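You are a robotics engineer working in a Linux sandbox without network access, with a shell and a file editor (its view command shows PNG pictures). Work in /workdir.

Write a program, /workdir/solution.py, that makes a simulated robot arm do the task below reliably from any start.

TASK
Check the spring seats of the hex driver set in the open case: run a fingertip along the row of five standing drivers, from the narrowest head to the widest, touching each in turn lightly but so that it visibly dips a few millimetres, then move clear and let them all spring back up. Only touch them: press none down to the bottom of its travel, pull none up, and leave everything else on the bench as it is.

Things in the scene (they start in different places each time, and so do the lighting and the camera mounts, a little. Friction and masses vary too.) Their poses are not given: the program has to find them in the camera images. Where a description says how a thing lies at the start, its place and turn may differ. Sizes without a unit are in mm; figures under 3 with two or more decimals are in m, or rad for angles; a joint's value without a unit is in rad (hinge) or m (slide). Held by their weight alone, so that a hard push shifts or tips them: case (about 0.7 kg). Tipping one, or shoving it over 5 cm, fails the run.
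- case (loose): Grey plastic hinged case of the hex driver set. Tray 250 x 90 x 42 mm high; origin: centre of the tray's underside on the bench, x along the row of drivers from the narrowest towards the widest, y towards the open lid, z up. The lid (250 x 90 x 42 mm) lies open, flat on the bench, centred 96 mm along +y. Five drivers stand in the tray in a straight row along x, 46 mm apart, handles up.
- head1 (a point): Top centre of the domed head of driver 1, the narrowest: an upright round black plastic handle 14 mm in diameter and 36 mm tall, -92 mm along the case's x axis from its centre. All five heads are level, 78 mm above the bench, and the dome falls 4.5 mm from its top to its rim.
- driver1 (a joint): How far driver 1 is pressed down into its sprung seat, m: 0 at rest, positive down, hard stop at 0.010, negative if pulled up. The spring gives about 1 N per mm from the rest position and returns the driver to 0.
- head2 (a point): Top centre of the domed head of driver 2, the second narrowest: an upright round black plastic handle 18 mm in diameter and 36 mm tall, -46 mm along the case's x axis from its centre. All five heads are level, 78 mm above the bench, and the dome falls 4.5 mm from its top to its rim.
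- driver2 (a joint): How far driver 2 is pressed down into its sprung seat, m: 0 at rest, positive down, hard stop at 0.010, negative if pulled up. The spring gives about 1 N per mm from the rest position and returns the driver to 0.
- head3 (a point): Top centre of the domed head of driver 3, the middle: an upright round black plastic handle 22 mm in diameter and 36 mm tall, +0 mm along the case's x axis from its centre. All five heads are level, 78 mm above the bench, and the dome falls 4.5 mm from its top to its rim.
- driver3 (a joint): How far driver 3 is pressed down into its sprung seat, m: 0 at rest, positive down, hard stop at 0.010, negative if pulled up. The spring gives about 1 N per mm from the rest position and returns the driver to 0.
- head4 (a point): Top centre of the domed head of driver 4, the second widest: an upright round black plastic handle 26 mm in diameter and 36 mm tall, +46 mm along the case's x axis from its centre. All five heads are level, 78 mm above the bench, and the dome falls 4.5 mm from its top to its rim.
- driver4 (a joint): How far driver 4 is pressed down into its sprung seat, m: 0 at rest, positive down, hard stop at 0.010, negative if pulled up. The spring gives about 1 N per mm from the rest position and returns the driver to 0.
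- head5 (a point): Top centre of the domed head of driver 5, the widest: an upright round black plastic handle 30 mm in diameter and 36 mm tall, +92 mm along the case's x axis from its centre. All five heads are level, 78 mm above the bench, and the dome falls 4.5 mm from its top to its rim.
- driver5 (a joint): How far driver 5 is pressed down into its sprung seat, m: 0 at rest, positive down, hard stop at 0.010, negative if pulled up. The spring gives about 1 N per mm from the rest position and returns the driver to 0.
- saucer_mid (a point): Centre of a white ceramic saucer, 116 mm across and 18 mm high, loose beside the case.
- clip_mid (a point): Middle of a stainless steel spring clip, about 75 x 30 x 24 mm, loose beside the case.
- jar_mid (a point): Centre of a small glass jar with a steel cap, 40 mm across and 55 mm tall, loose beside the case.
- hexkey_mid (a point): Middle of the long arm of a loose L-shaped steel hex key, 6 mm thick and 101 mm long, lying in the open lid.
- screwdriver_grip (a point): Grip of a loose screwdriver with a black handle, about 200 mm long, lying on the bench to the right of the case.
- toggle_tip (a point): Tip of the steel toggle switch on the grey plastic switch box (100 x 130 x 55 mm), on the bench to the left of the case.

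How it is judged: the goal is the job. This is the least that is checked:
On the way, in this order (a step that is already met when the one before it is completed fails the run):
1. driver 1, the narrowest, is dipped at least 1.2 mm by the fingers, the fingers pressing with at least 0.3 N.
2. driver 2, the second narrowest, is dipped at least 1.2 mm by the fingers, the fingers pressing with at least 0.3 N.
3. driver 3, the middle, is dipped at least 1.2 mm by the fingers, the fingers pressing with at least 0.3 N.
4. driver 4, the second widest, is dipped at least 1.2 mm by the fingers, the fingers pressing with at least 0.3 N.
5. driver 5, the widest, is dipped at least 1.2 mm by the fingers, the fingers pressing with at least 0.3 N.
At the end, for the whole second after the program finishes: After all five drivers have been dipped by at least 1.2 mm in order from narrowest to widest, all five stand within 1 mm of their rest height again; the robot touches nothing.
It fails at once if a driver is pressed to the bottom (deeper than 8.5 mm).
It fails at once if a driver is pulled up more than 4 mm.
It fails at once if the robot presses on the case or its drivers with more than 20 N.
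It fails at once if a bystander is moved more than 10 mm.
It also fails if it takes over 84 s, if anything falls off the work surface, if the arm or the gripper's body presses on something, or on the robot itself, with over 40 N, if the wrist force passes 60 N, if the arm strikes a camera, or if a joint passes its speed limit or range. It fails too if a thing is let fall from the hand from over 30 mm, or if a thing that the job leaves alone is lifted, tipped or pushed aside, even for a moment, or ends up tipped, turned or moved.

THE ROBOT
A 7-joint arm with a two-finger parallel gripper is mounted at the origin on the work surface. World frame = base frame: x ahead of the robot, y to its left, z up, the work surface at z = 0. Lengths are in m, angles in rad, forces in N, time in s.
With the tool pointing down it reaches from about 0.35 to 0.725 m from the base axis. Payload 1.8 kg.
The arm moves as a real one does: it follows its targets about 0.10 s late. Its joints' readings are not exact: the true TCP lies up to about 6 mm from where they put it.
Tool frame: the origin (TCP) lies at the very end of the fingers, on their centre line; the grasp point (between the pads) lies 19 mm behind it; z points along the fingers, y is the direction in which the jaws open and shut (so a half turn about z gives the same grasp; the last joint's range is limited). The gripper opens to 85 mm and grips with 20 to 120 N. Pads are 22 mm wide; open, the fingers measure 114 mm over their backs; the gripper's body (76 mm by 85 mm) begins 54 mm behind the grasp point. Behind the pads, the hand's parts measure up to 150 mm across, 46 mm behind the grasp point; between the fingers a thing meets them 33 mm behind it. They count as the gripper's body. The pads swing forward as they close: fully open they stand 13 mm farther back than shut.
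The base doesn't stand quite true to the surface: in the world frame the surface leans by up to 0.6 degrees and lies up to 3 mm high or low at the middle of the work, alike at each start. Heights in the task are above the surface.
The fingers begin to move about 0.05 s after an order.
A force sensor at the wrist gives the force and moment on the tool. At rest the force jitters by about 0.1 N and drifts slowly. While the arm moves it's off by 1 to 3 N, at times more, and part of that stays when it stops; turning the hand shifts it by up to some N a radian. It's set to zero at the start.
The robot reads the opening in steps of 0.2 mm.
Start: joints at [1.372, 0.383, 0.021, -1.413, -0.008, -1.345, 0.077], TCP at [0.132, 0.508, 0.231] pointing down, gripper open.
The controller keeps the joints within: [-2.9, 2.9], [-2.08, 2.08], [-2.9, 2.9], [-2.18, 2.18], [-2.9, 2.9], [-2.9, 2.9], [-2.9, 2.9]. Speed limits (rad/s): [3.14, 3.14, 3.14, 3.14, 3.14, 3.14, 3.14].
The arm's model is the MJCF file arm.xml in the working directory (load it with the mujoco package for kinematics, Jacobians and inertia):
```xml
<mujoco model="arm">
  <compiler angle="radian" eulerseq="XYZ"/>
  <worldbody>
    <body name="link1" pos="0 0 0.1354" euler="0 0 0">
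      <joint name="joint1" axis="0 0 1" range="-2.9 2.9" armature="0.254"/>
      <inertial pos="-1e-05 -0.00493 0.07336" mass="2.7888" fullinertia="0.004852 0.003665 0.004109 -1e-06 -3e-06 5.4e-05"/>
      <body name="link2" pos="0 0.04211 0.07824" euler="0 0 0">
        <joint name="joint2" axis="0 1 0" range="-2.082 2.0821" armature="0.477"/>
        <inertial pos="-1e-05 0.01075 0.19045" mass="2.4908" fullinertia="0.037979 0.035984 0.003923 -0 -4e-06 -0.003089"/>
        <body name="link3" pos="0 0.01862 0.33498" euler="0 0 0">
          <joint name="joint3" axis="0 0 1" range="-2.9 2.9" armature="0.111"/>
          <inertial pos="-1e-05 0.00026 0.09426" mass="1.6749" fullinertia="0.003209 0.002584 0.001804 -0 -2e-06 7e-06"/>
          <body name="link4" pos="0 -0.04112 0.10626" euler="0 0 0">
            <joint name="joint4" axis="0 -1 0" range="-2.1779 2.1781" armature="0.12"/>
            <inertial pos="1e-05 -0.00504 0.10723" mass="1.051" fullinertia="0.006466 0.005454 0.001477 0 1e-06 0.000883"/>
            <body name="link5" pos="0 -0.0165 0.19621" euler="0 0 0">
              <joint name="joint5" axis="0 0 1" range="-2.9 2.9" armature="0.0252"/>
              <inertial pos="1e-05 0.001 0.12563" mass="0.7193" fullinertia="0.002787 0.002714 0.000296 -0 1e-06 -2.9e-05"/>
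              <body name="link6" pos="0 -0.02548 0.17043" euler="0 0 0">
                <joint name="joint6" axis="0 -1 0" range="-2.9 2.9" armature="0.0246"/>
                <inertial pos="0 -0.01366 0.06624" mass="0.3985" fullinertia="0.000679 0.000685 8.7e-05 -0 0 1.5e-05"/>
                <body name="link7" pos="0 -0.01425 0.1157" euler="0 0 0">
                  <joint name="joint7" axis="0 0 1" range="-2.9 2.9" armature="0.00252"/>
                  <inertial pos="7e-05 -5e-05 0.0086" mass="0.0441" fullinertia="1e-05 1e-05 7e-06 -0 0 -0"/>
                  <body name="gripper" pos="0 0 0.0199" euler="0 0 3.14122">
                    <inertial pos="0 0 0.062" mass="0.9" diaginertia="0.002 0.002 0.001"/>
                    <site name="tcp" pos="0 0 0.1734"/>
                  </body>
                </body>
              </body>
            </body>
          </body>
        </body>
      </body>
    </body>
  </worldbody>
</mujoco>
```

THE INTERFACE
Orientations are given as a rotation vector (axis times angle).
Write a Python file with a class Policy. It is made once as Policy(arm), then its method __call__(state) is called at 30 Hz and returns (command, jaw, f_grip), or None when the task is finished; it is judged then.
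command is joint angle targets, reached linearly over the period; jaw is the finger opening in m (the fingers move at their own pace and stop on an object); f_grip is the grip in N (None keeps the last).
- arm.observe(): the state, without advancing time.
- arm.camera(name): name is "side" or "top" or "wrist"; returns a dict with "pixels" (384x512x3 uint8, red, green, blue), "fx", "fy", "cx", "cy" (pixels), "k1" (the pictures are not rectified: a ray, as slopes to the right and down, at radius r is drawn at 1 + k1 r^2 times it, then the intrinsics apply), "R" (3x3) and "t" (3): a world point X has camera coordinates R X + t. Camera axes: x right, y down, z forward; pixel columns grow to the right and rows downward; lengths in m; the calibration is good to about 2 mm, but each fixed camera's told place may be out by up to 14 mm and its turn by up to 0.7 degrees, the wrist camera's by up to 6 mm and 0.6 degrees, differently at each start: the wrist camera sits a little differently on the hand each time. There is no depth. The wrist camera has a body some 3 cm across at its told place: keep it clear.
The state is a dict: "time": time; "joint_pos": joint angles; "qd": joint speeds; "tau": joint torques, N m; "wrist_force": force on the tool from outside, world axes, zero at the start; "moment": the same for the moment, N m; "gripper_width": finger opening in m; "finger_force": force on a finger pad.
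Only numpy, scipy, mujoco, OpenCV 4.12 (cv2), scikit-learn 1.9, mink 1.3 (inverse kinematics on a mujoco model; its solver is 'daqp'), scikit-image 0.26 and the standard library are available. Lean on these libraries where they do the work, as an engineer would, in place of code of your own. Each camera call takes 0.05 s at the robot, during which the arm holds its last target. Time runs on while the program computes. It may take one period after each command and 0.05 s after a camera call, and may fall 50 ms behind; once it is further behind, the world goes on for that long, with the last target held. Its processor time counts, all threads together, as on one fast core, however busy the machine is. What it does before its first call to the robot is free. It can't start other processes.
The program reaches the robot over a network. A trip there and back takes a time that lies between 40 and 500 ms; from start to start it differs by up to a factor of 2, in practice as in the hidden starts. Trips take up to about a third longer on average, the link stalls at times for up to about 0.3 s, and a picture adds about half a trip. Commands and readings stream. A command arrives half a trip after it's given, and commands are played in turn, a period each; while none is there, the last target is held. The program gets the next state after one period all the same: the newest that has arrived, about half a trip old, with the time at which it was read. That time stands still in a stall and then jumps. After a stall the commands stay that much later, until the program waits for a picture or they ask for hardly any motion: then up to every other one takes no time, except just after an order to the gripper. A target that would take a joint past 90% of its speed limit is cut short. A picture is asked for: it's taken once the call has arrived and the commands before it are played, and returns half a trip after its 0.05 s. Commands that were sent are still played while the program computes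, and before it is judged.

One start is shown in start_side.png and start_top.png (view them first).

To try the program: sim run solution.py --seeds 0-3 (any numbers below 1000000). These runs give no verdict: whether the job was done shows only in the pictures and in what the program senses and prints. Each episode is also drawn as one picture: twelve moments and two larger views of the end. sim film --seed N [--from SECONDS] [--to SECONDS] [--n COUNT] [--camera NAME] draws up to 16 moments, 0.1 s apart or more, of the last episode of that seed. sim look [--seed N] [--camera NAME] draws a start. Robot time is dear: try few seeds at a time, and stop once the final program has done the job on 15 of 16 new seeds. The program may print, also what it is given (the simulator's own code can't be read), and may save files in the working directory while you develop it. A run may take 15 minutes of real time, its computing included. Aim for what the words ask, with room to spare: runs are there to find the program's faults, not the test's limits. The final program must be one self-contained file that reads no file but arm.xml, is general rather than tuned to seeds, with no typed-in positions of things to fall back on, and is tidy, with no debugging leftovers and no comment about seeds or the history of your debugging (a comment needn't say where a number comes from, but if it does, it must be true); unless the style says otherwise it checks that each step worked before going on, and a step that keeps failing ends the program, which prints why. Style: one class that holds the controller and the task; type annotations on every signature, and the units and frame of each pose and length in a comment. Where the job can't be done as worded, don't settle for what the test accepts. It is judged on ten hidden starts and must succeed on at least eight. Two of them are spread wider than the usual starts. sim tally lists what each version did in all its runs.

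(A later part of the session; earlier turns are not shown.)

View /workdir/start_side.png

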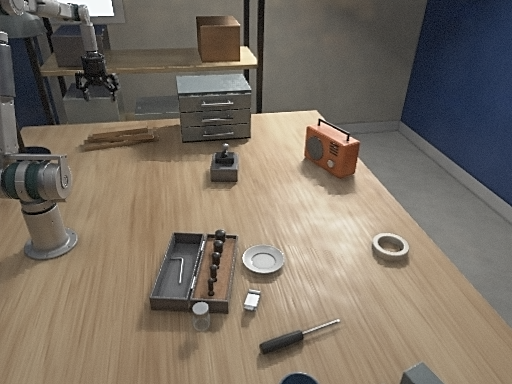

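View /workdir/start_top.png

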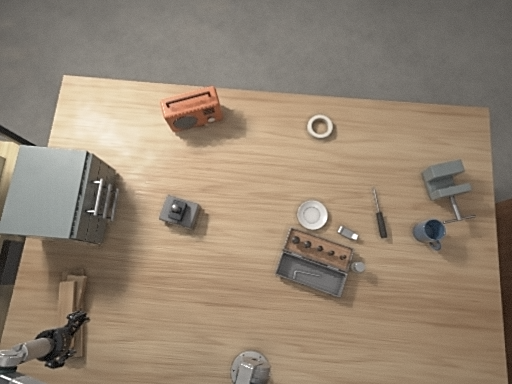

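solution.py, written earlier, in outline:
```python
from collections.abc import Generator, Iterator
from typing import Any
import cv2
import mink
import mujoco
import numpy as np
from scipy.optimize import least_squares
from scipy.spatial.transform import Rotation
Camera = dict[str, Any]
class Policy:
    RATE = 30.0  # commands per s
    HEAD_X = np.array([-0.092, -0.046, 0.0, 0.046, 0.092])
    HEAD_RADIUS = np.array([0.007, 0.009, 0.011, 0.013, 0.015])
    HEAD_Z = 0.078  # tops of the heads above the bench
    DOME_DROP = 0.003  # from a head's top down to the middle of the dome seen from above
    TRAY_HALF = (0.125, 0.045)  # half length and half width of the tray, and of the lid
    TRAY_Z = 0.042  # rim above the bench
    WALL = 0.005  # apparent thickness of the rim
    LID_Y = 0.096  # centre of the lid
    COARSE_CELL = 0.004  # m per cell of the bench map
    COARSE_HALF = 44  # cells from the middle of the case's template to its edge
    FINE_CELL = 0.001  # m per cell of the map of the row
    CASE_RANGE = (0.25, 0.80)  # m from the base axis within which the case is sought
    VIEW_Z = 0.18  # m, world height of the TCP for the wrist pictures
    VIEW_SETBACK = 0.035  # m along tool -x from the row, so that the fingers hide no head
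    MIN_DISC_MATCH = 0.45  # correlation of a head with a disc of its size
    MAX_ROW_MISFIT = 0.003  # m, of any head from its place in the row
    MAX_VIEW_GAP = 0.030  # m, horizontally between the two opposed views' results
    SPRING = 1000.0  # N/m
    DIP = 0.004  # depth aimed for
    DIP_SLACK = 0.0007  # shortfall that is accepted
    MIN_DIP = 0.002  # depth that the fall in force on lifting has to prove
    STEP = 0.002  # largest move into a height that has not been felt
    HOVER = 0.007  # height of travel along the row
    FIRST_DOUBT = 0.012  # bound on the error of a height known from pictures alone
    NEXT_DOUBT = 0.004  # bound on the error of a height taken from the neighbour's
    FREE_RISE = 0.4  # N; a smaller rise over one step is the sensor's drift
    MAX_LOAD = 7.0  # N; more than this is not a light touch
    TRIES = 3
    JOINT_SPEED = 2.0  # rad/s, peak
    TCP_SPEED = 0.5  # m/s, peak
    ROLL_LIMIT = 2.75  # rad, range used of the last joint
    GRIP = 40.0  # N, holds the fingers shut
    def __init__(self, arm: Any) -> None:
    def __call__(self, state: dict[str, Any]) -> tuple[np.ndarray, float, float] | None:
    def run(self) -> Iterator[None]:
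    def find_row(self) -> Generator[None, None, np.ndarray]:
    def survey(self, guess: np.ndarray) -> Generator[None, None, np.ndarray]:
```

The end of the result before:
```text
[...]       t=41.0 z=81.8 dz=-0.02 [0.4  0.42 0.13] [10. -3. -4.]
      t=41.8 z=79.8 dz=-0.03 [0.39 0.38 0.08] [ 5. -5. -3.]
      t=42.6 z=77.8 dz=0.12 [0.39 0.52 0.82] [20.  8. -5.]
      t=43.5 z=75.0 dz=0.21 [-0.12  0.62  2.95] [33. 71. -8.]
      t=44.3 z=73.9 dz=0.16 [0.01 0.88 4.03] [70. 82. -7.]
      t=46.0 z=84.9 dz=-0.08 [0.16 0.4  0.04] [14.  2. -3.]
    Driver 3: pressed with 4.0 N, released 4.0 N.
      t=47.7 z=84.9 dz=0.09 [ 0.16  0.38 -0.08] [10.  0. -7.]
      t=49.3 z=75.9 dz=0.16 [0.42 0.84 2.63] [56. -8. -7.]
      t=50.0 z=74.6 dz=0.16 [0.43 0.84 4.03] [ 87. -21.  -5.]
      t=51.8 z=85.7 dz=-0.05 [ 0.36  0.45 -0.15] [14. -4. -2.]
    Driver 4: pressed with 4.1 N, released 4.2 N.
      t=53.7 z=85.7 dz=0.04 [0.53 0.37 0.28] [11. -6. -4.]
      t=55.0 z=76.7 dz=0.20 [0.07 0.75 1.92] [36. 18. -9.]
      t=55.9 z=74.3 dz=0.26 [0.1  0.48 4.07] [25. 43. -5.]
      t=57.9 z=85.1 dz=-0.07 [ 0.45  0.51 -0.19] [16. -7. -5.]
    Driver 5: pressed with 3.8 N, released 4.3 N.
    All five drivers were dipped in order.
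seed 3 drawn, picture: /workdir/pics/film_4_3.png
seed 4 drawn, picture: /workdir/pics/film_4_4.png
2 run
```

```bash
cd /workdir; cat > an3.py <<'E'
import pickle,glob,numpy as np,cv2,sys
import matplotlib; matplotlib.use('Agg'); import matplotlib.pyplot as plt
from solution import Policy
P=Policy(None)
fs=sorted(glob.glob('data/d*'))[-int(sys.argv[1]):]
fig,ax=plt.subplots(4,len(fs),figsize=(10*len(fs),13),squeeze=False);rows=[]
for k,f in enumerate(fs):
    pics,log=pickle.load(open(f,'rb'))
    t=np.array([s['time'] for s,q in log]);pm=np.array([P.tcp(s['joint_pos'])[0] for s,q in log]);pc=np.array([P.tcp(q)[0] for s,q in log])
    ax[0,k].plot(t,pm[:,2]*1e3,t,pc[:,2]*1e3);ax[0,k].set_ylim(65,100)
    ax[1,k].plot(t,(pm-pc)[:,:2]*1e3);ax[1,k].set_ylim(-2,2)
    ax[2,k].plot(t,[s['wrist_force'] for s,q in log]);ax[2,k].set_ylim(-4,6)
    ax[3,k].plot(t,[np.abs(s['qd']).max() for s,q in log]);ax[3,k].set_ylim(0,.03)
    for a in ax[:,k]: a.grid();a.set_xlim(8,36)
    w=[c['pixels'][...,::-1] for c in pics[1:]]
    rows.append(np.hstack(w[:2]+[cv2.resize(i[150:278,180:266],(258,384)) for i in w[-4:]]))
plt.tight_layout();plt.savefig('p.png',dpi=90);cv2.imwrite('m.png',np.vstack(rows))
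E
python an3.py 2
```

View /workdir/p.png

View /workdir/m.png

View /workdir/pics/film_4_3.png

```text
Traceback (most recent call last):
  File "/workdir/an3.py", line 2, in <module>
    import matplotlib; matplotlib.use('Agg'); import matplotlib.pyplot as plt
    ^^^^^^^^^^^^^^^^^
ModuleNotFoundError: No module named 'matplotlib'
```

```text
The path /workdir/p.png does not exist. Please provide a valid path.
```

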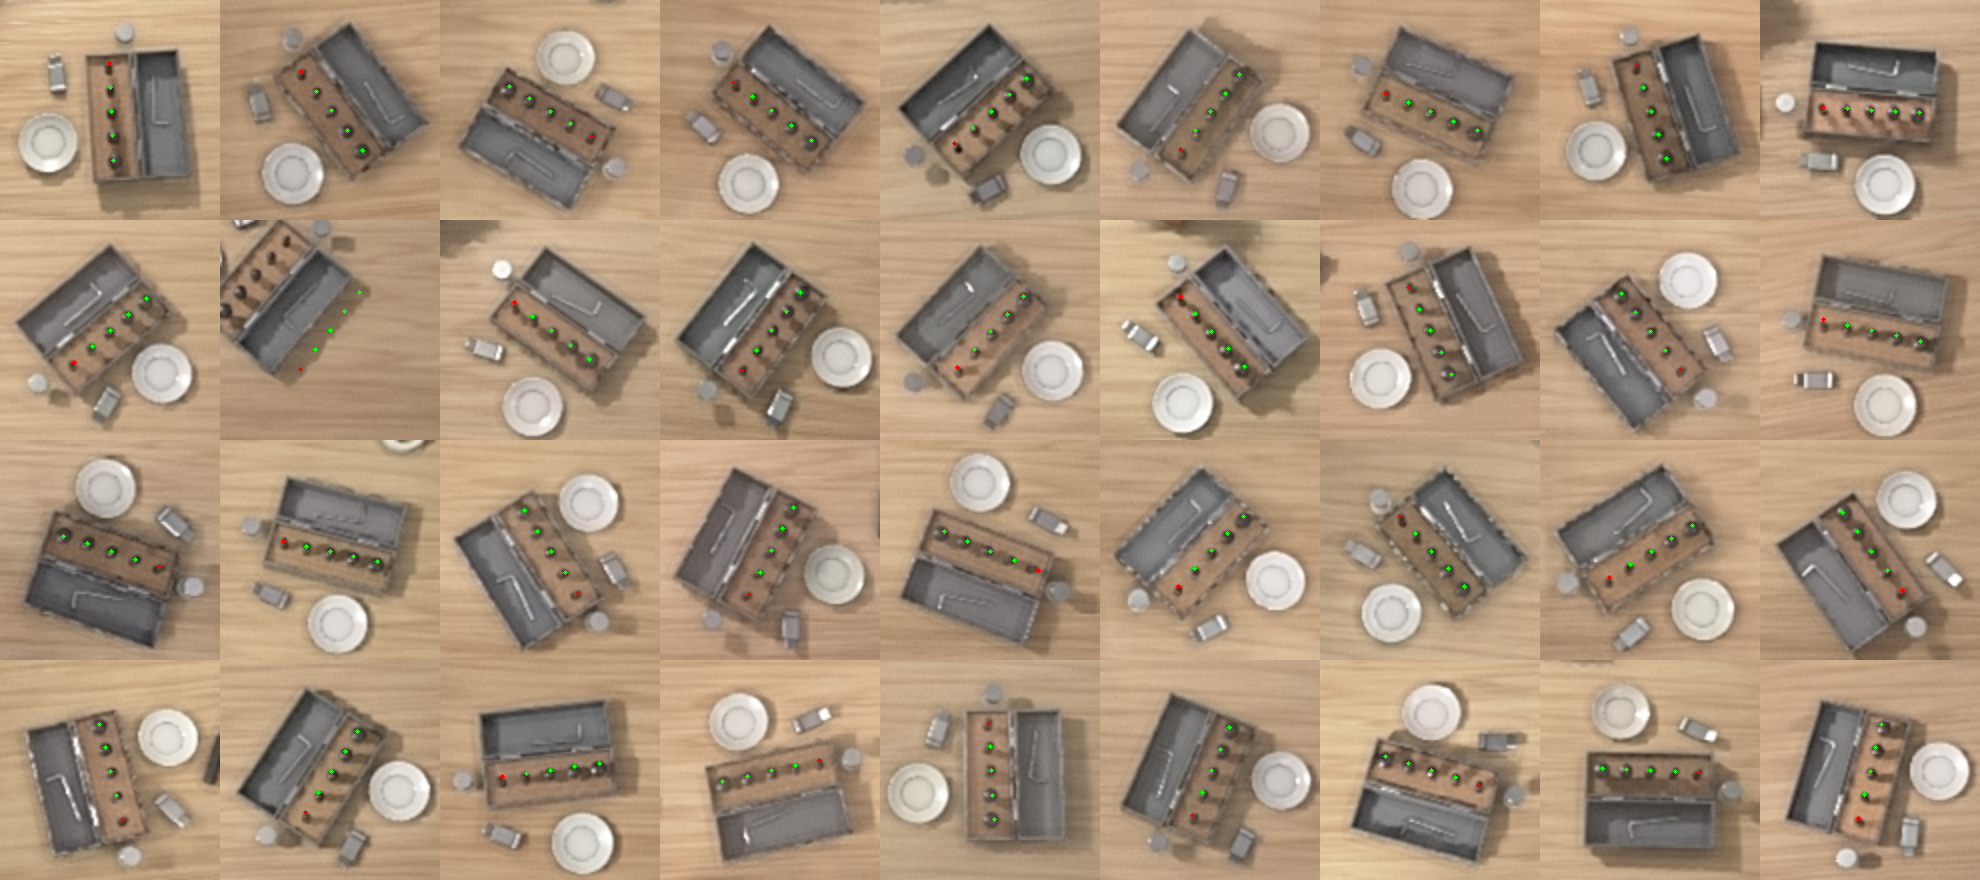

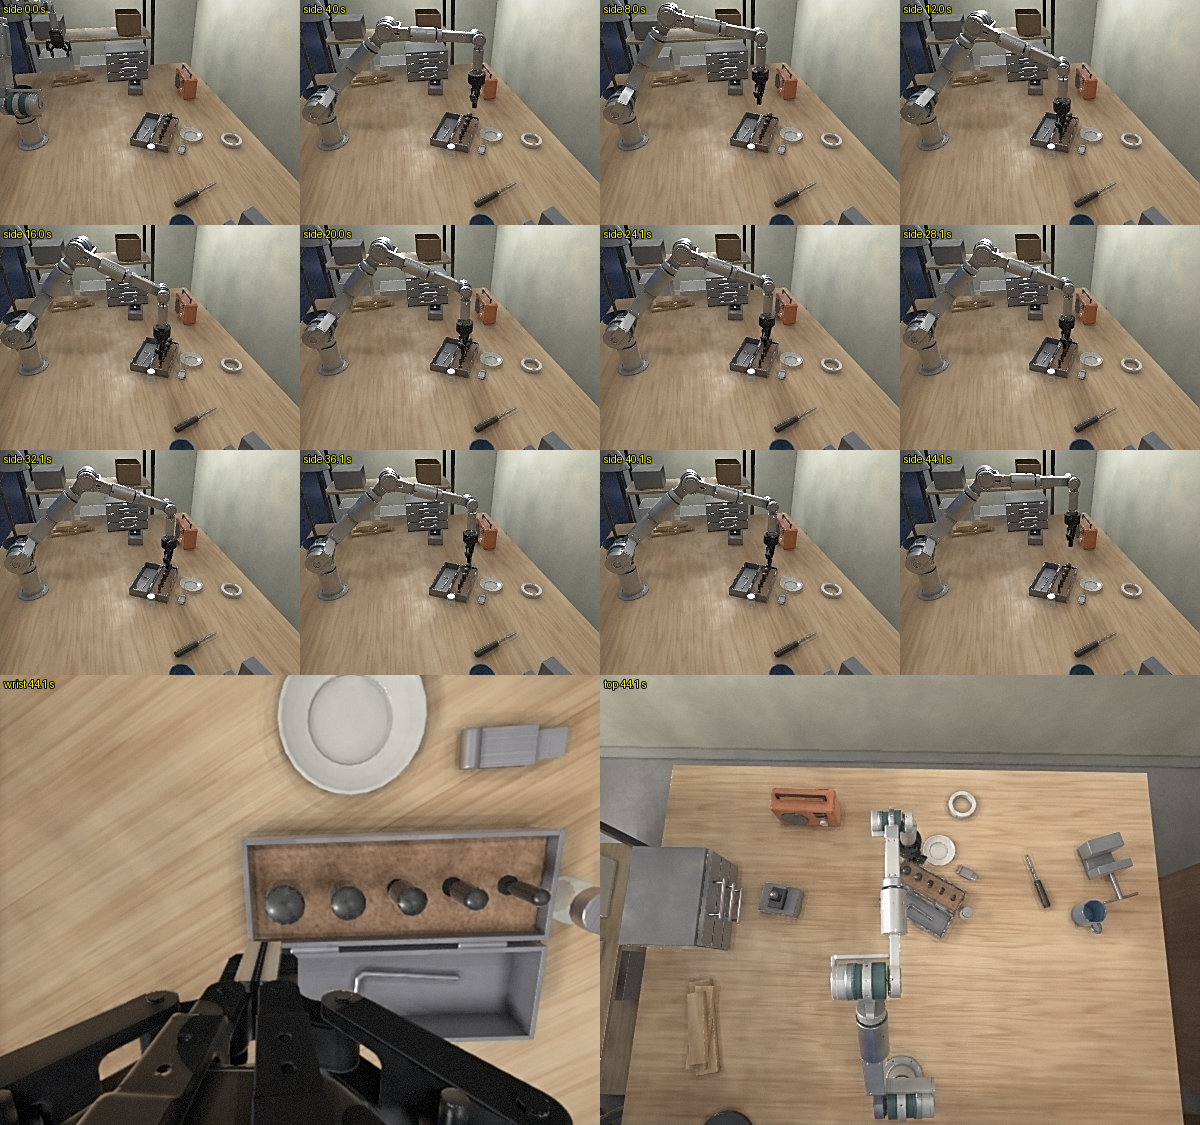

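```bash
cd /workdir; cat > an3.py <<'E'
import pickle,glob,numpy as np,cv2,sys
from solution import Policy
np.set_printoptions(precision=2,suppress=True,linewidth=160)
P=Policy(None)
fs=sorted(glob.glob('data/d*'))[-2:];rows=[]
for k,(f,(a,b)) in enumerate(zip(fs,[(23,29.3),(24,30.5)])):
    pics,log=pickle.load(open(f,'rb'));print(f,log[-1][0]['time'])
    for s,q in log[::3]:
        if a<s['time']<b:
            pm=P.tcp(s['joint_pos'])[0]*1e3;pc=P.tcp(q)[0]*1e3
            print('%.2f'%s['time'],pm,pm-pc,np.array(s['wrist_force']),'%.4f'%np.abs(s['qd']).max(),(s['joint_pos']-q)*1e3)
    w=[c['pixels'][...,::-1] for c in pics[1:]]
    rows.append(np.hstack(w[:2]+[cv2.resize(i[170:298,165:265],(300,384)) for i in w[-3:]]))
cv2.imwrite('m.png',np.vstack(rows))
E
python an3.py 2
```

View /workdir/m.png

```text
data/d1799214064087749014.pkl 42.65
23.06 [ 622.82 -126.92   84.74] [-1.68 -2.42 -0.04] [ 0.07 -0.11 -0.36] 0.0021 [-4.16 -2.23 -0.01 -4.31  0.07  1.62 -4.19]
23.13 [ 622.84 -126.93   84.73] [-5.08 -8.13 -0.06] [ 0.07 -0.2  -0.36] 0.0008 [-13.77  -7.23  -0.01 -13.82   0.06   6.19 -13.8 ]
23.27 [ 623.51 -126.28   85.77] [ -9.28 -15.93   0.97] [-0.15 -0.68 -0.53] 0.0545 [-25.72 -14.53  -0.22 -24.8   -1.58  10.06 -25.75]
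23.36 [ 626.19 -122.07   87.81] [-11.74 -21.03   3.02] [ 0.26 -1.31  0.41] 0.1102 [-34.2  -22.09  -0.2  -32.99  -0.85  13.16 -33.86]
23.47 [ 631.35 -113.81   87.87] [-10.78 -20.71   3.09] [-0.52 -0.12 -1.  ] 0.1498 [-33.35 -21.78  -0.11 -32.27  -0.61  13.97 -33.15]
23.55 [ 635.54 -105.57   86.89] [ -9.04 -17.28   2.12] [ 0.65 -0.19  0.47] 0.1577 [-28.09 -18.01   0.02 -27.94   0.33  12.31 -28.4 ]
23.65 [640.28 -95.97  85.95] [-5.03 -9.13  1.19] [ 0.69 -0.29  0.24] 0.1511 [-14.81 -10.43   0.03 -16.33   0.22   7.24 -16.58]
23.76 [644.24 -85.63  85.25] [-1.08  1.18  0.49] [ 1.4  -0.14  0.14] 0.1938 [ 0.59 -3.8   0.5  -5.54  1.51  2.49 -5.79]
23.86 [646.16 -84.61  84.95] [0.85 2.2  0.19] [ 0.43  0.26 -0.41] 0.0645 [ 3.87 -0.83  0.08 -1.15 -1.06  2.96 -1.18]
23.96 [646.04 -86.58  84.92] [0.72 0.24 0.15] [-0.04  0.33 -0.06] 0.0264 [ 0.4  -0.25  0.02 -0.03  0.07  2.15 -0.09]
24.07 [645.45 -88.58  84.9 ] [ 0.13 -1.77  0.14] [ 0.35 -0.12 -0.56] 0.0540 [-1.74 -0.1  -0.15 -0.02 -1.86  1.01  0.05]
24.16 [645.38 -87.51  84.77] [ 0.06 -0.69  0.  ] [-0.24 -0.11 -0.66] 0.0226 [-1.36 -0.05  0.07 -0.03  0.56  0.56  0.05]
24.27 [645.4  -87.08  84.81] [ 0.09 -0.26  0.04] [-0.06  0.36 -0.37] 0.0139 [-0.34 -0.07  0.04 -0.02 -0.2   0.37  0.05]
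24.36 [645.45 -86.93  84.91] [ 0.13 -0.12  0.15] [-0.11 -0.2  -0.17] 0.0103 [ 0.25 -0.16 -0.    0.02 -0.92  0.27  0.05]
24.47 [645.42 -86.67  84.85] [0.1  0.15 0.09] [-0.34 -0.2  -0.06] 0.0301 [ 0.45 -0.11  0.02  0.   -0.52  0.15  0.05]
24.56 [645.4  -86.56  84.81] [0.08 0.25 0.1 ] [-0.04 -0.07 -0.28] 0.0070 [ 0.5  -0.12  0.02  0.03 -0.27  0.03  0.05]
24.66 [645.41 -86.53  84.82] [0.09 0.28 0.7 ] [-0.05 -0.23 -0.18] 0.0053 [ 0.63 -0.67  0.02  0.74 -0.44 -1.22  0.05]
24.77 [645.43 -86.58  84.84] [0.09 0.24 2.17] [ 0.04 -0.37 -0.32] 0.0030 [ 0.63 -2.02  0.01  2.44 -0.61 -4.23  0.05]
24.86 [645.36 -86.54  84.52] [0.02 0.27 3.89] [ 0.04 -0.01 -0.5 ] 0.0081 [ 0.63 -3.43  0.01  4.84 -0.5  -8.53  0.05]
24.93 [645.33 -86.56  84.05] [-0.    0.26  5.57] [-0.01 -0.24 -0.13] 0.0149 [  0.65  -4.68   0.     7.37  -0.57 -12.81   0.05]
25.07 [646.72 -86.64  82.65] [1.4  0.18 5.85] [0.08 0.14 0.05] 0.0492 [  0.64  -4.08   0.02   9.35  -0.5  -10.95   0.05]
25.16 [647.38 -86.88  80.97] [ 2.06 -0.07  5.04] [ 0.18 -0.09 -0.53] 0.0502 [ 0.52 -3.2   0.02  8.61 -0.9  -7.34  0.05]
25.25 [646.65 -86.75  78.58] [1.33 0.06 2.81] [ 0.51  0.   -0.59] 0.0365 [ 0.26 -1.58  0.03  5.26 -0.08 -4.11  0.05]
25.37 [646.63 -86.78  77.11] [1.32 0.03 1.35] [ 0.33 -0.18  1.34] 0.0176 [ 0.3  -0.65  0.02  2.7  -0.23 -0.03  0.05]
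25.46 [646.6  -86.74  76.75] [1.28 0.07 0.98] [ 0.34 -0.18  1.48] 0.0118 [ 0.85 -0.5  -0.01  1.79 -1.33  1.11  0.06]
25.55 [646.54 -86.71  76.66] [1.22 0.1  0.89] [ 0.89 -0.33  1.57] 0.0045 [ 1.1  -0.51 -0.03  1.46 -1.77  1.35  0.04]
25.66 [646.46 -86.74  76.5 ] [1.14 0.08 0.73] [ 1.48 -0.4   1.72] 0.0062 [ 0.67 -0.43 -0.01  1.22 -0.93  1.56  0.05]
25.76 [646.41 -86.75  76.37] [1.1  0.06 0.61] [ 1.65 -0.25  1.94] 0.0025 [ 0.42 -0.35  0.01  1.06 -0.47  1.75  0.05]
25.86 [646.33 -86.73  76.26] [1.01 0.08 0.5 ] [ 2.13 -0.64  1.87] 0.0062 [ 0.48 -0.29  0.01  0.84 -0.57  1.8   0.04]
25.97 [646.25 -86.72  76.15] [0.93 0.09 0.39] [ 2.28 -0.57  1.77] 0.0039 [ 0.64 -0.22 -0.    0.62 -0.87  1.85  0.03]
26.06 [646.17 -86.72  76.06] [0.85 0.09 0.3 ] [ 2.05 -0.5   1.68] 0.0068 [ 0.46 -0.18 -0.    0.47 -0.48  1.87  0.04]
26.16 [645.95 -86.7   76.02] [0.63 0.11 0.25] [ 2.32 -0.24  2.08] 0.0037 [ 0.3  -0.14  0.01  0.45 -0.12  1.24  0.04]
26.26 [645.81 -86.69  75.99] [0.49 0.13 0.22] [ 2.21 -0.22  2.26] 0.0031 [ 0.32 -0.1   0.    0.46 -0.17  0.8   0.04]
26.35 [645.74 -86.67  75.98] [0.42 0.15 0.21] [ 2.16 -0.28  1.97] 0.0020 [ 0.44 -0.07 -0.01  0.45 -0.36  0.55  0.03]
26.43 [645.64 -86.67  75.93] [0.33 0.15 0.16] [ 2.6  -0.39  2.22] 0.0108 [ 0.36 -0.08 -0.    0.3  -0.21  0.48  0.04]
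26.56 [645.48 -86.66  75.8 ] [0.16 0.16 0.04] [ 2.17 -0.17  2.19] 0.0010 [ 0.21 -0.09  0.01 -0.04  0.09  0.48  0.04]
26.66 [645.37 -86.65  75.8 ] [0.05 0.16 0.2 ] [ 2.31 -0.05  2.24] 0.0007 [ 0.14 -0.25  0.02  0.15  0.22 -0.22  0.04]
26.76 [645.37 -86.66  75.8 ] [0.05 0.15 0.87] [ 2.35 -0.17  2.08] 0.0006 [ 0.08 -0.88  0.02  0.91  0.31 -1.61  0.05]
26.86 [645.37 -86.65  75.78] [0.05 0.16 1.53] [ 2.26 -0.23  2.11] 0.0011 [ 0.06 -1.5   0.04  1.67  0.37 -2.99  0.04]
26.95 [645.27 -86.66  75.47] [-0.05  0.15  1.39] [ 2.81 -0.1   2.29] 0.0095 [ 0.07 -1.28  0.04  1.68  0.27 -3.22  0.04]
27.05 [645.11 -86.66  74.87] [-0.21  0.15  0.78] [ 3.09 -0.24  3.11] 0.0147 [ 0.08 -0.71  0.05  0.99  0.18 -2.5   0.04]
27.16 [645.14 -86.67  74.44] [-0.18  0.14  0.35] [ 2.46 -0.38  3.41] 0.0077 [ 0.08 -0.35  0.04  0.4   0.19 -1.36  0.05]
27.26 [645.16 -86.68  74.32] [-0.16  0.13  0.24] [ 2.27 -0.23  3.33] 0.0017 [ 0.08 -0.28  0.02  0.19  0.2  -0.95  0.04]
27.36 [645.17 -86.68  74.24] [-0.15  0.14  0.15] [ 2.21 -0.31  3.54] 0.0022 [ 0.08 -0.21  0.02  0.06  0.22 -0.69  0.04]
27.68 [645.2  -86.68  74.09] [-0.12  0.13 -0.54] [ 1.88 -0.41  3.67] 0.0015 [ 0.08  0.44  0.01 -0.7   0.24  0.8   0.04]
27.78 [645.21 -86.66  74.07] [-0.13  0.15 -2.24] [ 1.86 -0.31  3.63] 0.0011 [ 0.09  2.02  0.02 -2.7   0.24  4.38  0.05]
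27.89 [645.2  -86.68  74.08] [-0.14  0.14 -4.84] [ 1.84 -0.32  3.63] 0.0014 [ 0.08  4.44  0.01 -5.74  0.24  9.85  0.04]
27.99 [645.11 -86.67  74.12] [-0.23  0.15 -7.56] [ 3.   -0.49  3.5 ] 0.0136 [ 0.1   7.    0.06 -8.86  0.12 15.13  0.04]
28.09 [643.59 -86.68  74.29] [-1.73  0.14 -9.45] [ 2.79 -0.64  2.93] 0.0830 [  0.05   8.97   0.01 -10.67  -0.11  13.74   0.04]
28.18 [643.04 -86.65  75.93] [-2.28  0.17 -8.7 ] [ 3.06 -0.81  1.2 ] 0.0920 [-0.2   8.7   0.04 -8.96  0.35  9.34  0.04]
28.27 [642.06 -86.46  77.87] [-3.26  0.35 -6.84] [ 0.08 -0.63 -0.14] 0.0609 [-0.41  6.64 -0.02 -7.34  1.31  2.97  0.05]
28.38 [642.35 -86.07  80.2 ] [-2.97  0.74 -4.51] [-0.13 -0.26  0.05] 0.0267 [-0.39  4.19  0.03 -5.03  2.58 -0.58  0.05]
28.48 [643.48 -86.66  82.26] [-1.84  0.15 -2.45] [-0.22 -0.03 -0.38] 0.0175 [-0.43  2.28 -0.01 -2.76  1.04 -0.93  0.05]
28.59 [644.18 -86.61  83.4 ] [-1.14  0.2  -1.31] [ 0.1  -0.05 -0.73] 0.0081 [-0.38  1.15  0.04 -1.52  1.18 -0.95  0.06]
28.68 [644.48 -86.92  83.94] [-0.84 -0.1  -0.77] [-0.12 -0.01 -0.45] 0.0065 [-0.43  0.66 -0.   -0.96  0.4  -0.95  0.06]
28.79 [644.72 -86.8   84.3 ] [-0.6   0.01 -0.41] [ 0.   -0.05 -0.17] 0.0031 [-0.39  0.31  0.03 -0.54  0.69 -0.95  0.06]
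28.88 [644.81 -87.04  84.49] [-0.51 -0.22 -0.23] [ 0.1  -0.01 -0.63] 0.0037 [-0.44  0.16 -0.   -0.35  0.1  -0.95  0.05]
28.97 [644.89 -86.93  84.57] [-0.43 -0.12 -0.14] [ 0.05 -0.28 -0.7 ] 0.0062 [-0.42  0.08  0.03 -0.22  0.36 -0.96  0.05]
29.08 [644.93 -87.05  84.65] [-0.39 -0.23 -0.06] [ 0.03 -0.34 -0.4 ] 0.0015 [-0.44  0.03 -0.   -0.12  0.09 -0.95  0.04]
29.18 [645.07 -86.93  84.65] [-0.27 -0.14 -0.06] [-0.12  0.04 -0.55] 0.0038 [-0.43 -0.02  0.05 -0.16  0.34 -0.54  0.01]
29.27 [645.12 -87.16  84.69] [-1.06 -1.73 -0.03] [-0.15 -0.26 -0.24] 0.0042 [-2.66 -1.51 -0.   -3.01 -0.26  1.01 -2.17]
data/d1799214078956175718.pkl 59.15
24.04 [633.81 -30.06  85.12] [-0.14  0.32 -0.1 ] [0.27 0.64 0.07] 0.0011 [ 0.12  0.04  0.33 -0.13  0.23 -0.3   0.  ]
24.12 [633.83 -30.05  85.15] [-0.1   0.35 -0.07] [0.08 0.57 0.  ] 0.0018 [ 0.17  0.05  0.33 -0.02  0.22 -0.33  0.04]
24.23 [633.86 -30.09  85.17] [ 0.78  1.68 -0.05] [0.04 0.35 0.01] 0.0009 [ 2.31  1.78  0.33  3.26  0.1  -1.83  2.18]
24.34 [633.86 -30.09  85.19] [ 3.68  6.23 -0.07] [ 0.06  0.38 -0.04] 0.0012 [ 9.49  7.59  0.33 14.16  0.1  -6.89  9.38]
24.44 [633.94 -30.06  85.64] [ 8.7  13.75  0.36] [ 0.29  0.44 -0.53] 0.0292 [ 21.44  16.55   0.35  32.23   0.21 -15.29  20.04]
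24.54 [634.5  -30.4   87.14] [15.31 22.16  1.85] [0.5  0.96 0.56] 0.0975 [ 35.13  24.1    0.78  50.68  -0.64 -20.68  29.63]
24.63 [630.34 -35.01  86.53] [16.88 25.45  1.27] [-0.07  1.43 -1.07] 0.1858 [ 39.71  27.89   1.33  56.19   1.03 -24.22  34.22]
24.73 [624.59 -45.44  86.24] [15.14 20.34  1.  ] [ 1.88  1.45 -0.45] 0.2171 [ 33.18  25.28   1.02  50.13  -1.03 -22.08  31.25]
24.84 [617.57 -55.88  85.9 ] [ 9.78 12.06  0.68] [0.3  0.05 0.66] 0.2027 [ 20.09  16.21   0.97  32.13  -1.56 -14.44  20.3 ]
24.91 [613.56 -61.9   85.78] [5.91 6.22 0.56] [-0.09 -0.13 -0.7 ] 0.1688 [10.35  9.89  0.98 20.05 -1.43 -9.6  12.67]
25.03 [607.4  -70.71  85.78] [-0.24 -2.6   0.56] [ 0.07 -1.53 -0.48] 0.1605 [-2.01  1.95 -0.1   4.76 -4.76 -6.75  3.01]
25.14 [606.99 -68.75  85.35] [-0.65 -0.63  0.13] [ 0.42  0.77 -0.03] 0.0356 [-1.65  0.09  0.37  0.69  0.5  -2.89  0.36]
25.22 [607.23 -68.    85.3 ] [-0.42  0.11  0.08] [0.7  1.03 0.31] 0.0225 [-0.42 -0.06  0.37  0.27  0.5  -1.82  0.01]
25.32 [607.49 -67.17  85.27] [-0.16  0.95  0.05] [ 0.25  0.11 -0.17] 0.0111 [ 1.08 -0.06  0.37  0.12  0.27 -1.08 -0.05]
25.43 [607.67 -66.6   85.27] [0.02 1.52 0.05] [ 0.2   0.43 -0.22] 0.0084 [ 2.07 -0.07  0.36  0.11  0.21 -0.69 -0.05]
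25.54 [607.75 -66.42  85.23] [0.1  1.69 0.02] [ 0.37 -0.11 -0.31] 0.0325 [ 2.31 -0.03  0.37  0.09  0.29 -0.45 -0.05]
25.64 [607.79 -66.55  85.24] [0.14 1.56 0.02] [ 0.39  0.52 -0.25] 0.0030 [ 2.13 -0.03  0.35  0.09  0.26 -0.28 -0.05]
25.73 [607.83 -66.53  85.25] [0.18 1.59 0.03] [ 0.22  0.53 -0.  ] 0.0019 [ 2.21 -0.04  0.36  0.1   0.18 -0.18 -0.05]
25.84 [607.85 -66.52  85.25] [0.21 1.59 0.03] [ 0.37  0.36 -0.13] 0.0053 [ 2.21 -0.04  0.35  0.11  0.2  -0.1  -0.06]
25.93 [607.85 -66.52  85.25] [0.21 1.59 0.03] [0.4  0.48 0.16] 0.0015 [ 2.21 -0.05  0.36  0.11  0.2  -0.11 -0.05]
25.98 [607.85 -66.55  85.25] [0.2  1.57 0.03] [0.42 0.56 0.18] 0.0011 [ 2.2  -0.04  0.36  0.09  0.15 -0.1  -0.05]
26.11 [607.85 -66.53  85.25] [0.2  1.59 0.03] [0.45 0.59 0.32] 0.0029 [ 2.2  -0.04  0.35  0.1   0.23 -0.11 -0.05]
26.22 [607.85 -66.52  85.25] [0.2  1.6  0.03] [0.41 0.65 0.  ] 0.0011 [ 2.2  -0.04  0.36  0.1   0.23 -0.1  -0.05]
26.31 [607.85 -66.53  85.25] [0.2  1.58 0.03] [ 0.49  0.55 -0.06] 0.0004 [ 2.2  -0.05  0.36  0.1   0.18 -0.1  -0.06]
26.43 [607.85 -66.51  85.25] [0.21 1.61 0.03] [ 0.42  0.63 -0.05] 0.0009 [ 2.21 -0.04  0.36  0.1   0.25 -0.1  -0.05]
26.52 [607.86 -66.54  85.25] [0.22 1.58 0.03] [ 0.27  0.44 -0.18] 0.0129 [ 2.22 -0.04  0.27  0.09  0.3  -0.02 -0.06]
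26.63 [607.89 -66.79  85.27] [0.24 1.33 0.05] [0.42 0.59 0.05] 0.0026 [ 2.22 -0.03 -0.09  0.09  0.11  0.17 -0.06]
26.74 [607.89 -66.73  85.28] [0.25 1.39 0.06] [ 0.4   0.66 -0.03] 0.0015 [ 2.26 -0.04 -0.12  0.1   0.3   0.18 -0.06]
26.82 [607.89 -66.8   85.29] [0.24 1.31 0.07] [0.34 0.66 0.02] 0.0013 [ 2.24 -0.05 -0.14  0.1   0.12  0.17 -0.05]
26.93 [607.89 -66.74  85.28] [0.24 1.38 0.06] [0.17 0.8  0.07] 0.0009 [ 2.25 -0.05 -0.12  0.09  0.31  0.17 -0.05]
27.02 [607.89 -66.8   85.29] [0.24 1.31 0.07] [ 0.28  0.68 -0.05] 0.0019 [ 2.23 -0.05 -0.14  0.09  0.13  0.17 -0.06]
27.13 [607.89 -66.74  85.28] [0.25 1.37 0.06] [0.22 0.91 0.06] 0.0021 [ 2.26 -0.05 -0.12  0.1   0.27  0.17 -0.05]
27.23 [607.89 -66.78  85.28] [0.24 1.34 0.06] [0.31 0.82 0.24] 0.0034 [ 2.25 -0.05 -0.13  0.1   0.17  0.17 -0.06]
27.34 [607.89 -66.78  85.28] [0.24 1.34 0.06] [0.47 0.68 0.16] 0.0023 [ 2.24 -0.04 -0.14  0.1   0.21  0.17 -0.06]
27.43 [607.88 -66.76  85.27] [0.24 1.35 0.05] [0.52 0.82 0.09] 0.0016 [ 2.24 -0.04 -0.13  0.09  0.24  0.17 -0.05]
27.51 [607.89 -66.76  85.28] [0.24 1.36 0.06] [0.4  0.74 0.15] 0.0020 [ 2.24 -0.05 -0.13  0.1   0.25  0.17 -0.05]
27.64 [607.89 -66.74  85.28] [0.24 1.38 0.06] [0.25 0.65 0.19] 0.0011 [ 2.25 -0.04 -0.13  0.1   0.29  0.16 -0.05]
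27.73 [607.89 -66.79  85.28] [0.24 1.32 0.06] [0.36 0.64 0.24] 0.0006 [ 2.24 -0.05 -0.14  0.1   0.16  0.17 -0.05]
27.83 [607.89 -66.74  85.28] [0.25 1.37 0.06] [0.35 0.58 0.32] 0.0015 [ 2.25 -0.04 -0.12  0.1   0.27  0.17 -0.06]
27.92 [607.89 -66.79  85.29] [0.24 1.32 0.07] [0.34 0.67 0.23] 0.0014 [ 2.24 -0.06 -0.14  0.1   0.17  0.16 -0.05]
28.04 [607.89 -66.75  85.28] [0.24 1.36 0.06] [0.21 0.64 0.15] 0.0021 [ 2.25 -0.04 -0.13  0.1   0.25  0.17 -0.06]
28.12 [607.89 -66.79  85.28] [0.24 1.33 0.06] [0.3  0.65 0.14] 0.0014 [ 2.24 -0.04 -0.14  0.11  0.17  0.17 -0.05]
28.24 [607.88 -66.77  85.28] [0.24 1.35 0.06] [0.24 0.56 0.13] 0.0021 [ 2.24 -0.05 -0.13  0.09  0.22  0.17 -0.04]
28.32 [607.89 -66.79  85.28] [0.24 1.33 0.06] [0.34 0.32 0.09] 0.0017 [ 2.23 -0.04 -0.14  0.1   0.2   0.17 -0.05]
28.43 [607.89 -66.77  85.28] [0.24 1.35 0.06] [0.41 0.53 0.28] 0.0021 [ 2.24 -0.04 -0.12  0.1   0.21  0.17 -0.05]
28.54 [607.89 -66.76  85.28] [0.25 1.36 0.06] [0.33 0.46 0.15] 0.0009 [ 2.24 -0.04 -0.13  0.11  0.26  0.18 -0.05]
28.62 [607.89 -66.78  85.28] [0.24 1.34 0.06] [0.21 0.41 0.16] 0.0010 [ 2.24 -0.04 -0.13  0.09  0.2   0.17 -0.05]
28.74 [607.89 -66.75  85.28] [0.25 1.36 0.06] [0.33 0.29 0.13] 0.0014 [ 2.25 -0.04 -0.13  0.1   0.26  0.18 -0.05]
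28.83 [607.89 -66.78  85.28] [0.24 1.34 0.07] [0.3  0.39 0.17] 0.0013 [ 2.25 -0.05 -0.13  0.1   0.18  0.17 -0.05]
28.94 [607.88 -66.76  85.28] [0.24 1.35 0.02] [0.23 0.36 0.22] 0.0018 [ 2.24 -0.02 -0.14  0.04  0.25  0.25 -0.05]
29.04 [607.89 -66.78  85.28] [ 0.08  1.35 -1.72] [0.21 0.46 0.22] 0.0007 [ 2.24  1.41 -0.13 -2.6   0.2   4.33 -0.05]
29.13 [607.88 -66.76  85.28] [-0.45  1.4  -8.  ] [0.25 0.59 0.11] 0.0010 [  2.25   6.54  -0.13 -12.07   0.25  18.92  -0.06]
29.23 [607.88 -66.77  85.31] [ -1.21   1.42 -19.47] [ 0.15  0.46 -0.12] 0.0078 [  2.23  15.83  -0.13 -29.36   0.24  45.55  -0.05]
29.33 [606.88 -66.6   86.88] [ -2.83   1.62 -33.56] [-0.19 -0.33 -0.36] 0.1587 [  2.23  26.12  -0.11 -52.29   0.63  76.68  -0.04]
29.44 [605.97 -66.43  94.12] [ -3.84   1.8  -43.95] [0.65 1.62 0.06] 0.2126 [  2.17  34.28  -0.08 -67.44   1.14  95.12  -0.05]
29.52 [607.54 -66.62 104.8 ] [ -1.82   1.58 -50.07] [ 0.26  0.33 -0.44] 0.3126 [  2.18  39.3   -0.1  -75.49   0.76 110.5   -0.05]
29.63 [608.95 -67.04 122.37] [  0.35   1.12 -45.91] [ 0.94  1.39 -0.13] 0.3792 [  1.8   35.73  -0.16 -68.95   0.43 102.93  -0.05]
29.73 [609.18 -67.03 139.96] [  1.23   1.1  -36.63] [ 1.04 -0.12  0.4 ] 0.3845 [  1.75  28.05  -0.17 -55.3    0.64  82.43  -0.05]
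29.83 [608.85 -67.13 156.4 ] [  1.18   0.98 -23.34] [ 0.91 -0.46  0.45] 0.3291 [  1.7   17.31  -0.2  -36.04   0.38  53.22  -0.05]
29.93 [608.24 -67.08 169.22] [  0.59   1.03 -10.78] [1.03 0.3  0.69] 0.2295 [  1.64   7.33  -0.2  -17.72   0.56  25.43  -0.06]
30.03 [607.8  -67.4  176.86] [ 0.15  0.71 -3.14] [ 0.17 -0.28  0.8 ] 0.1139 [ 1.2   1.6  -0.23 -6.07  0.34  8.26 -0.06]
30.13 [607.52 -67.58 179.42] [-0.12  0.53 -0.58] [-0.3   0.46  0.12] 0.0286 [ 0.73 -0.05 -0.21 -1.67  0.64  1.64 -0.06]
30.24 [607.37 -67.82 179.67] [-0.28  0.3  -0.33] [ 0.46  0.84 -0.14] 0.0072 [ 0.34 -0.02 -0.2  -0.92  0.6   0.25 -0.05]
30.32 [607.42 -68.06 179.78] [-0.24  0.06 -0.22] [ 0.4   0.83 -0.27] 0.0033 [ 0.14 -0.03 -0.21 -0.68  0.26  0.13  1.06]
30.43 [607.5  -68.12 179.88] [-0.23  0.04 -0.13] [ 0.55  0.69 -0.53] 0.0018 [ 0.07 -0.21 -0.2  -0.72  0.29  0.19  8.44]
```

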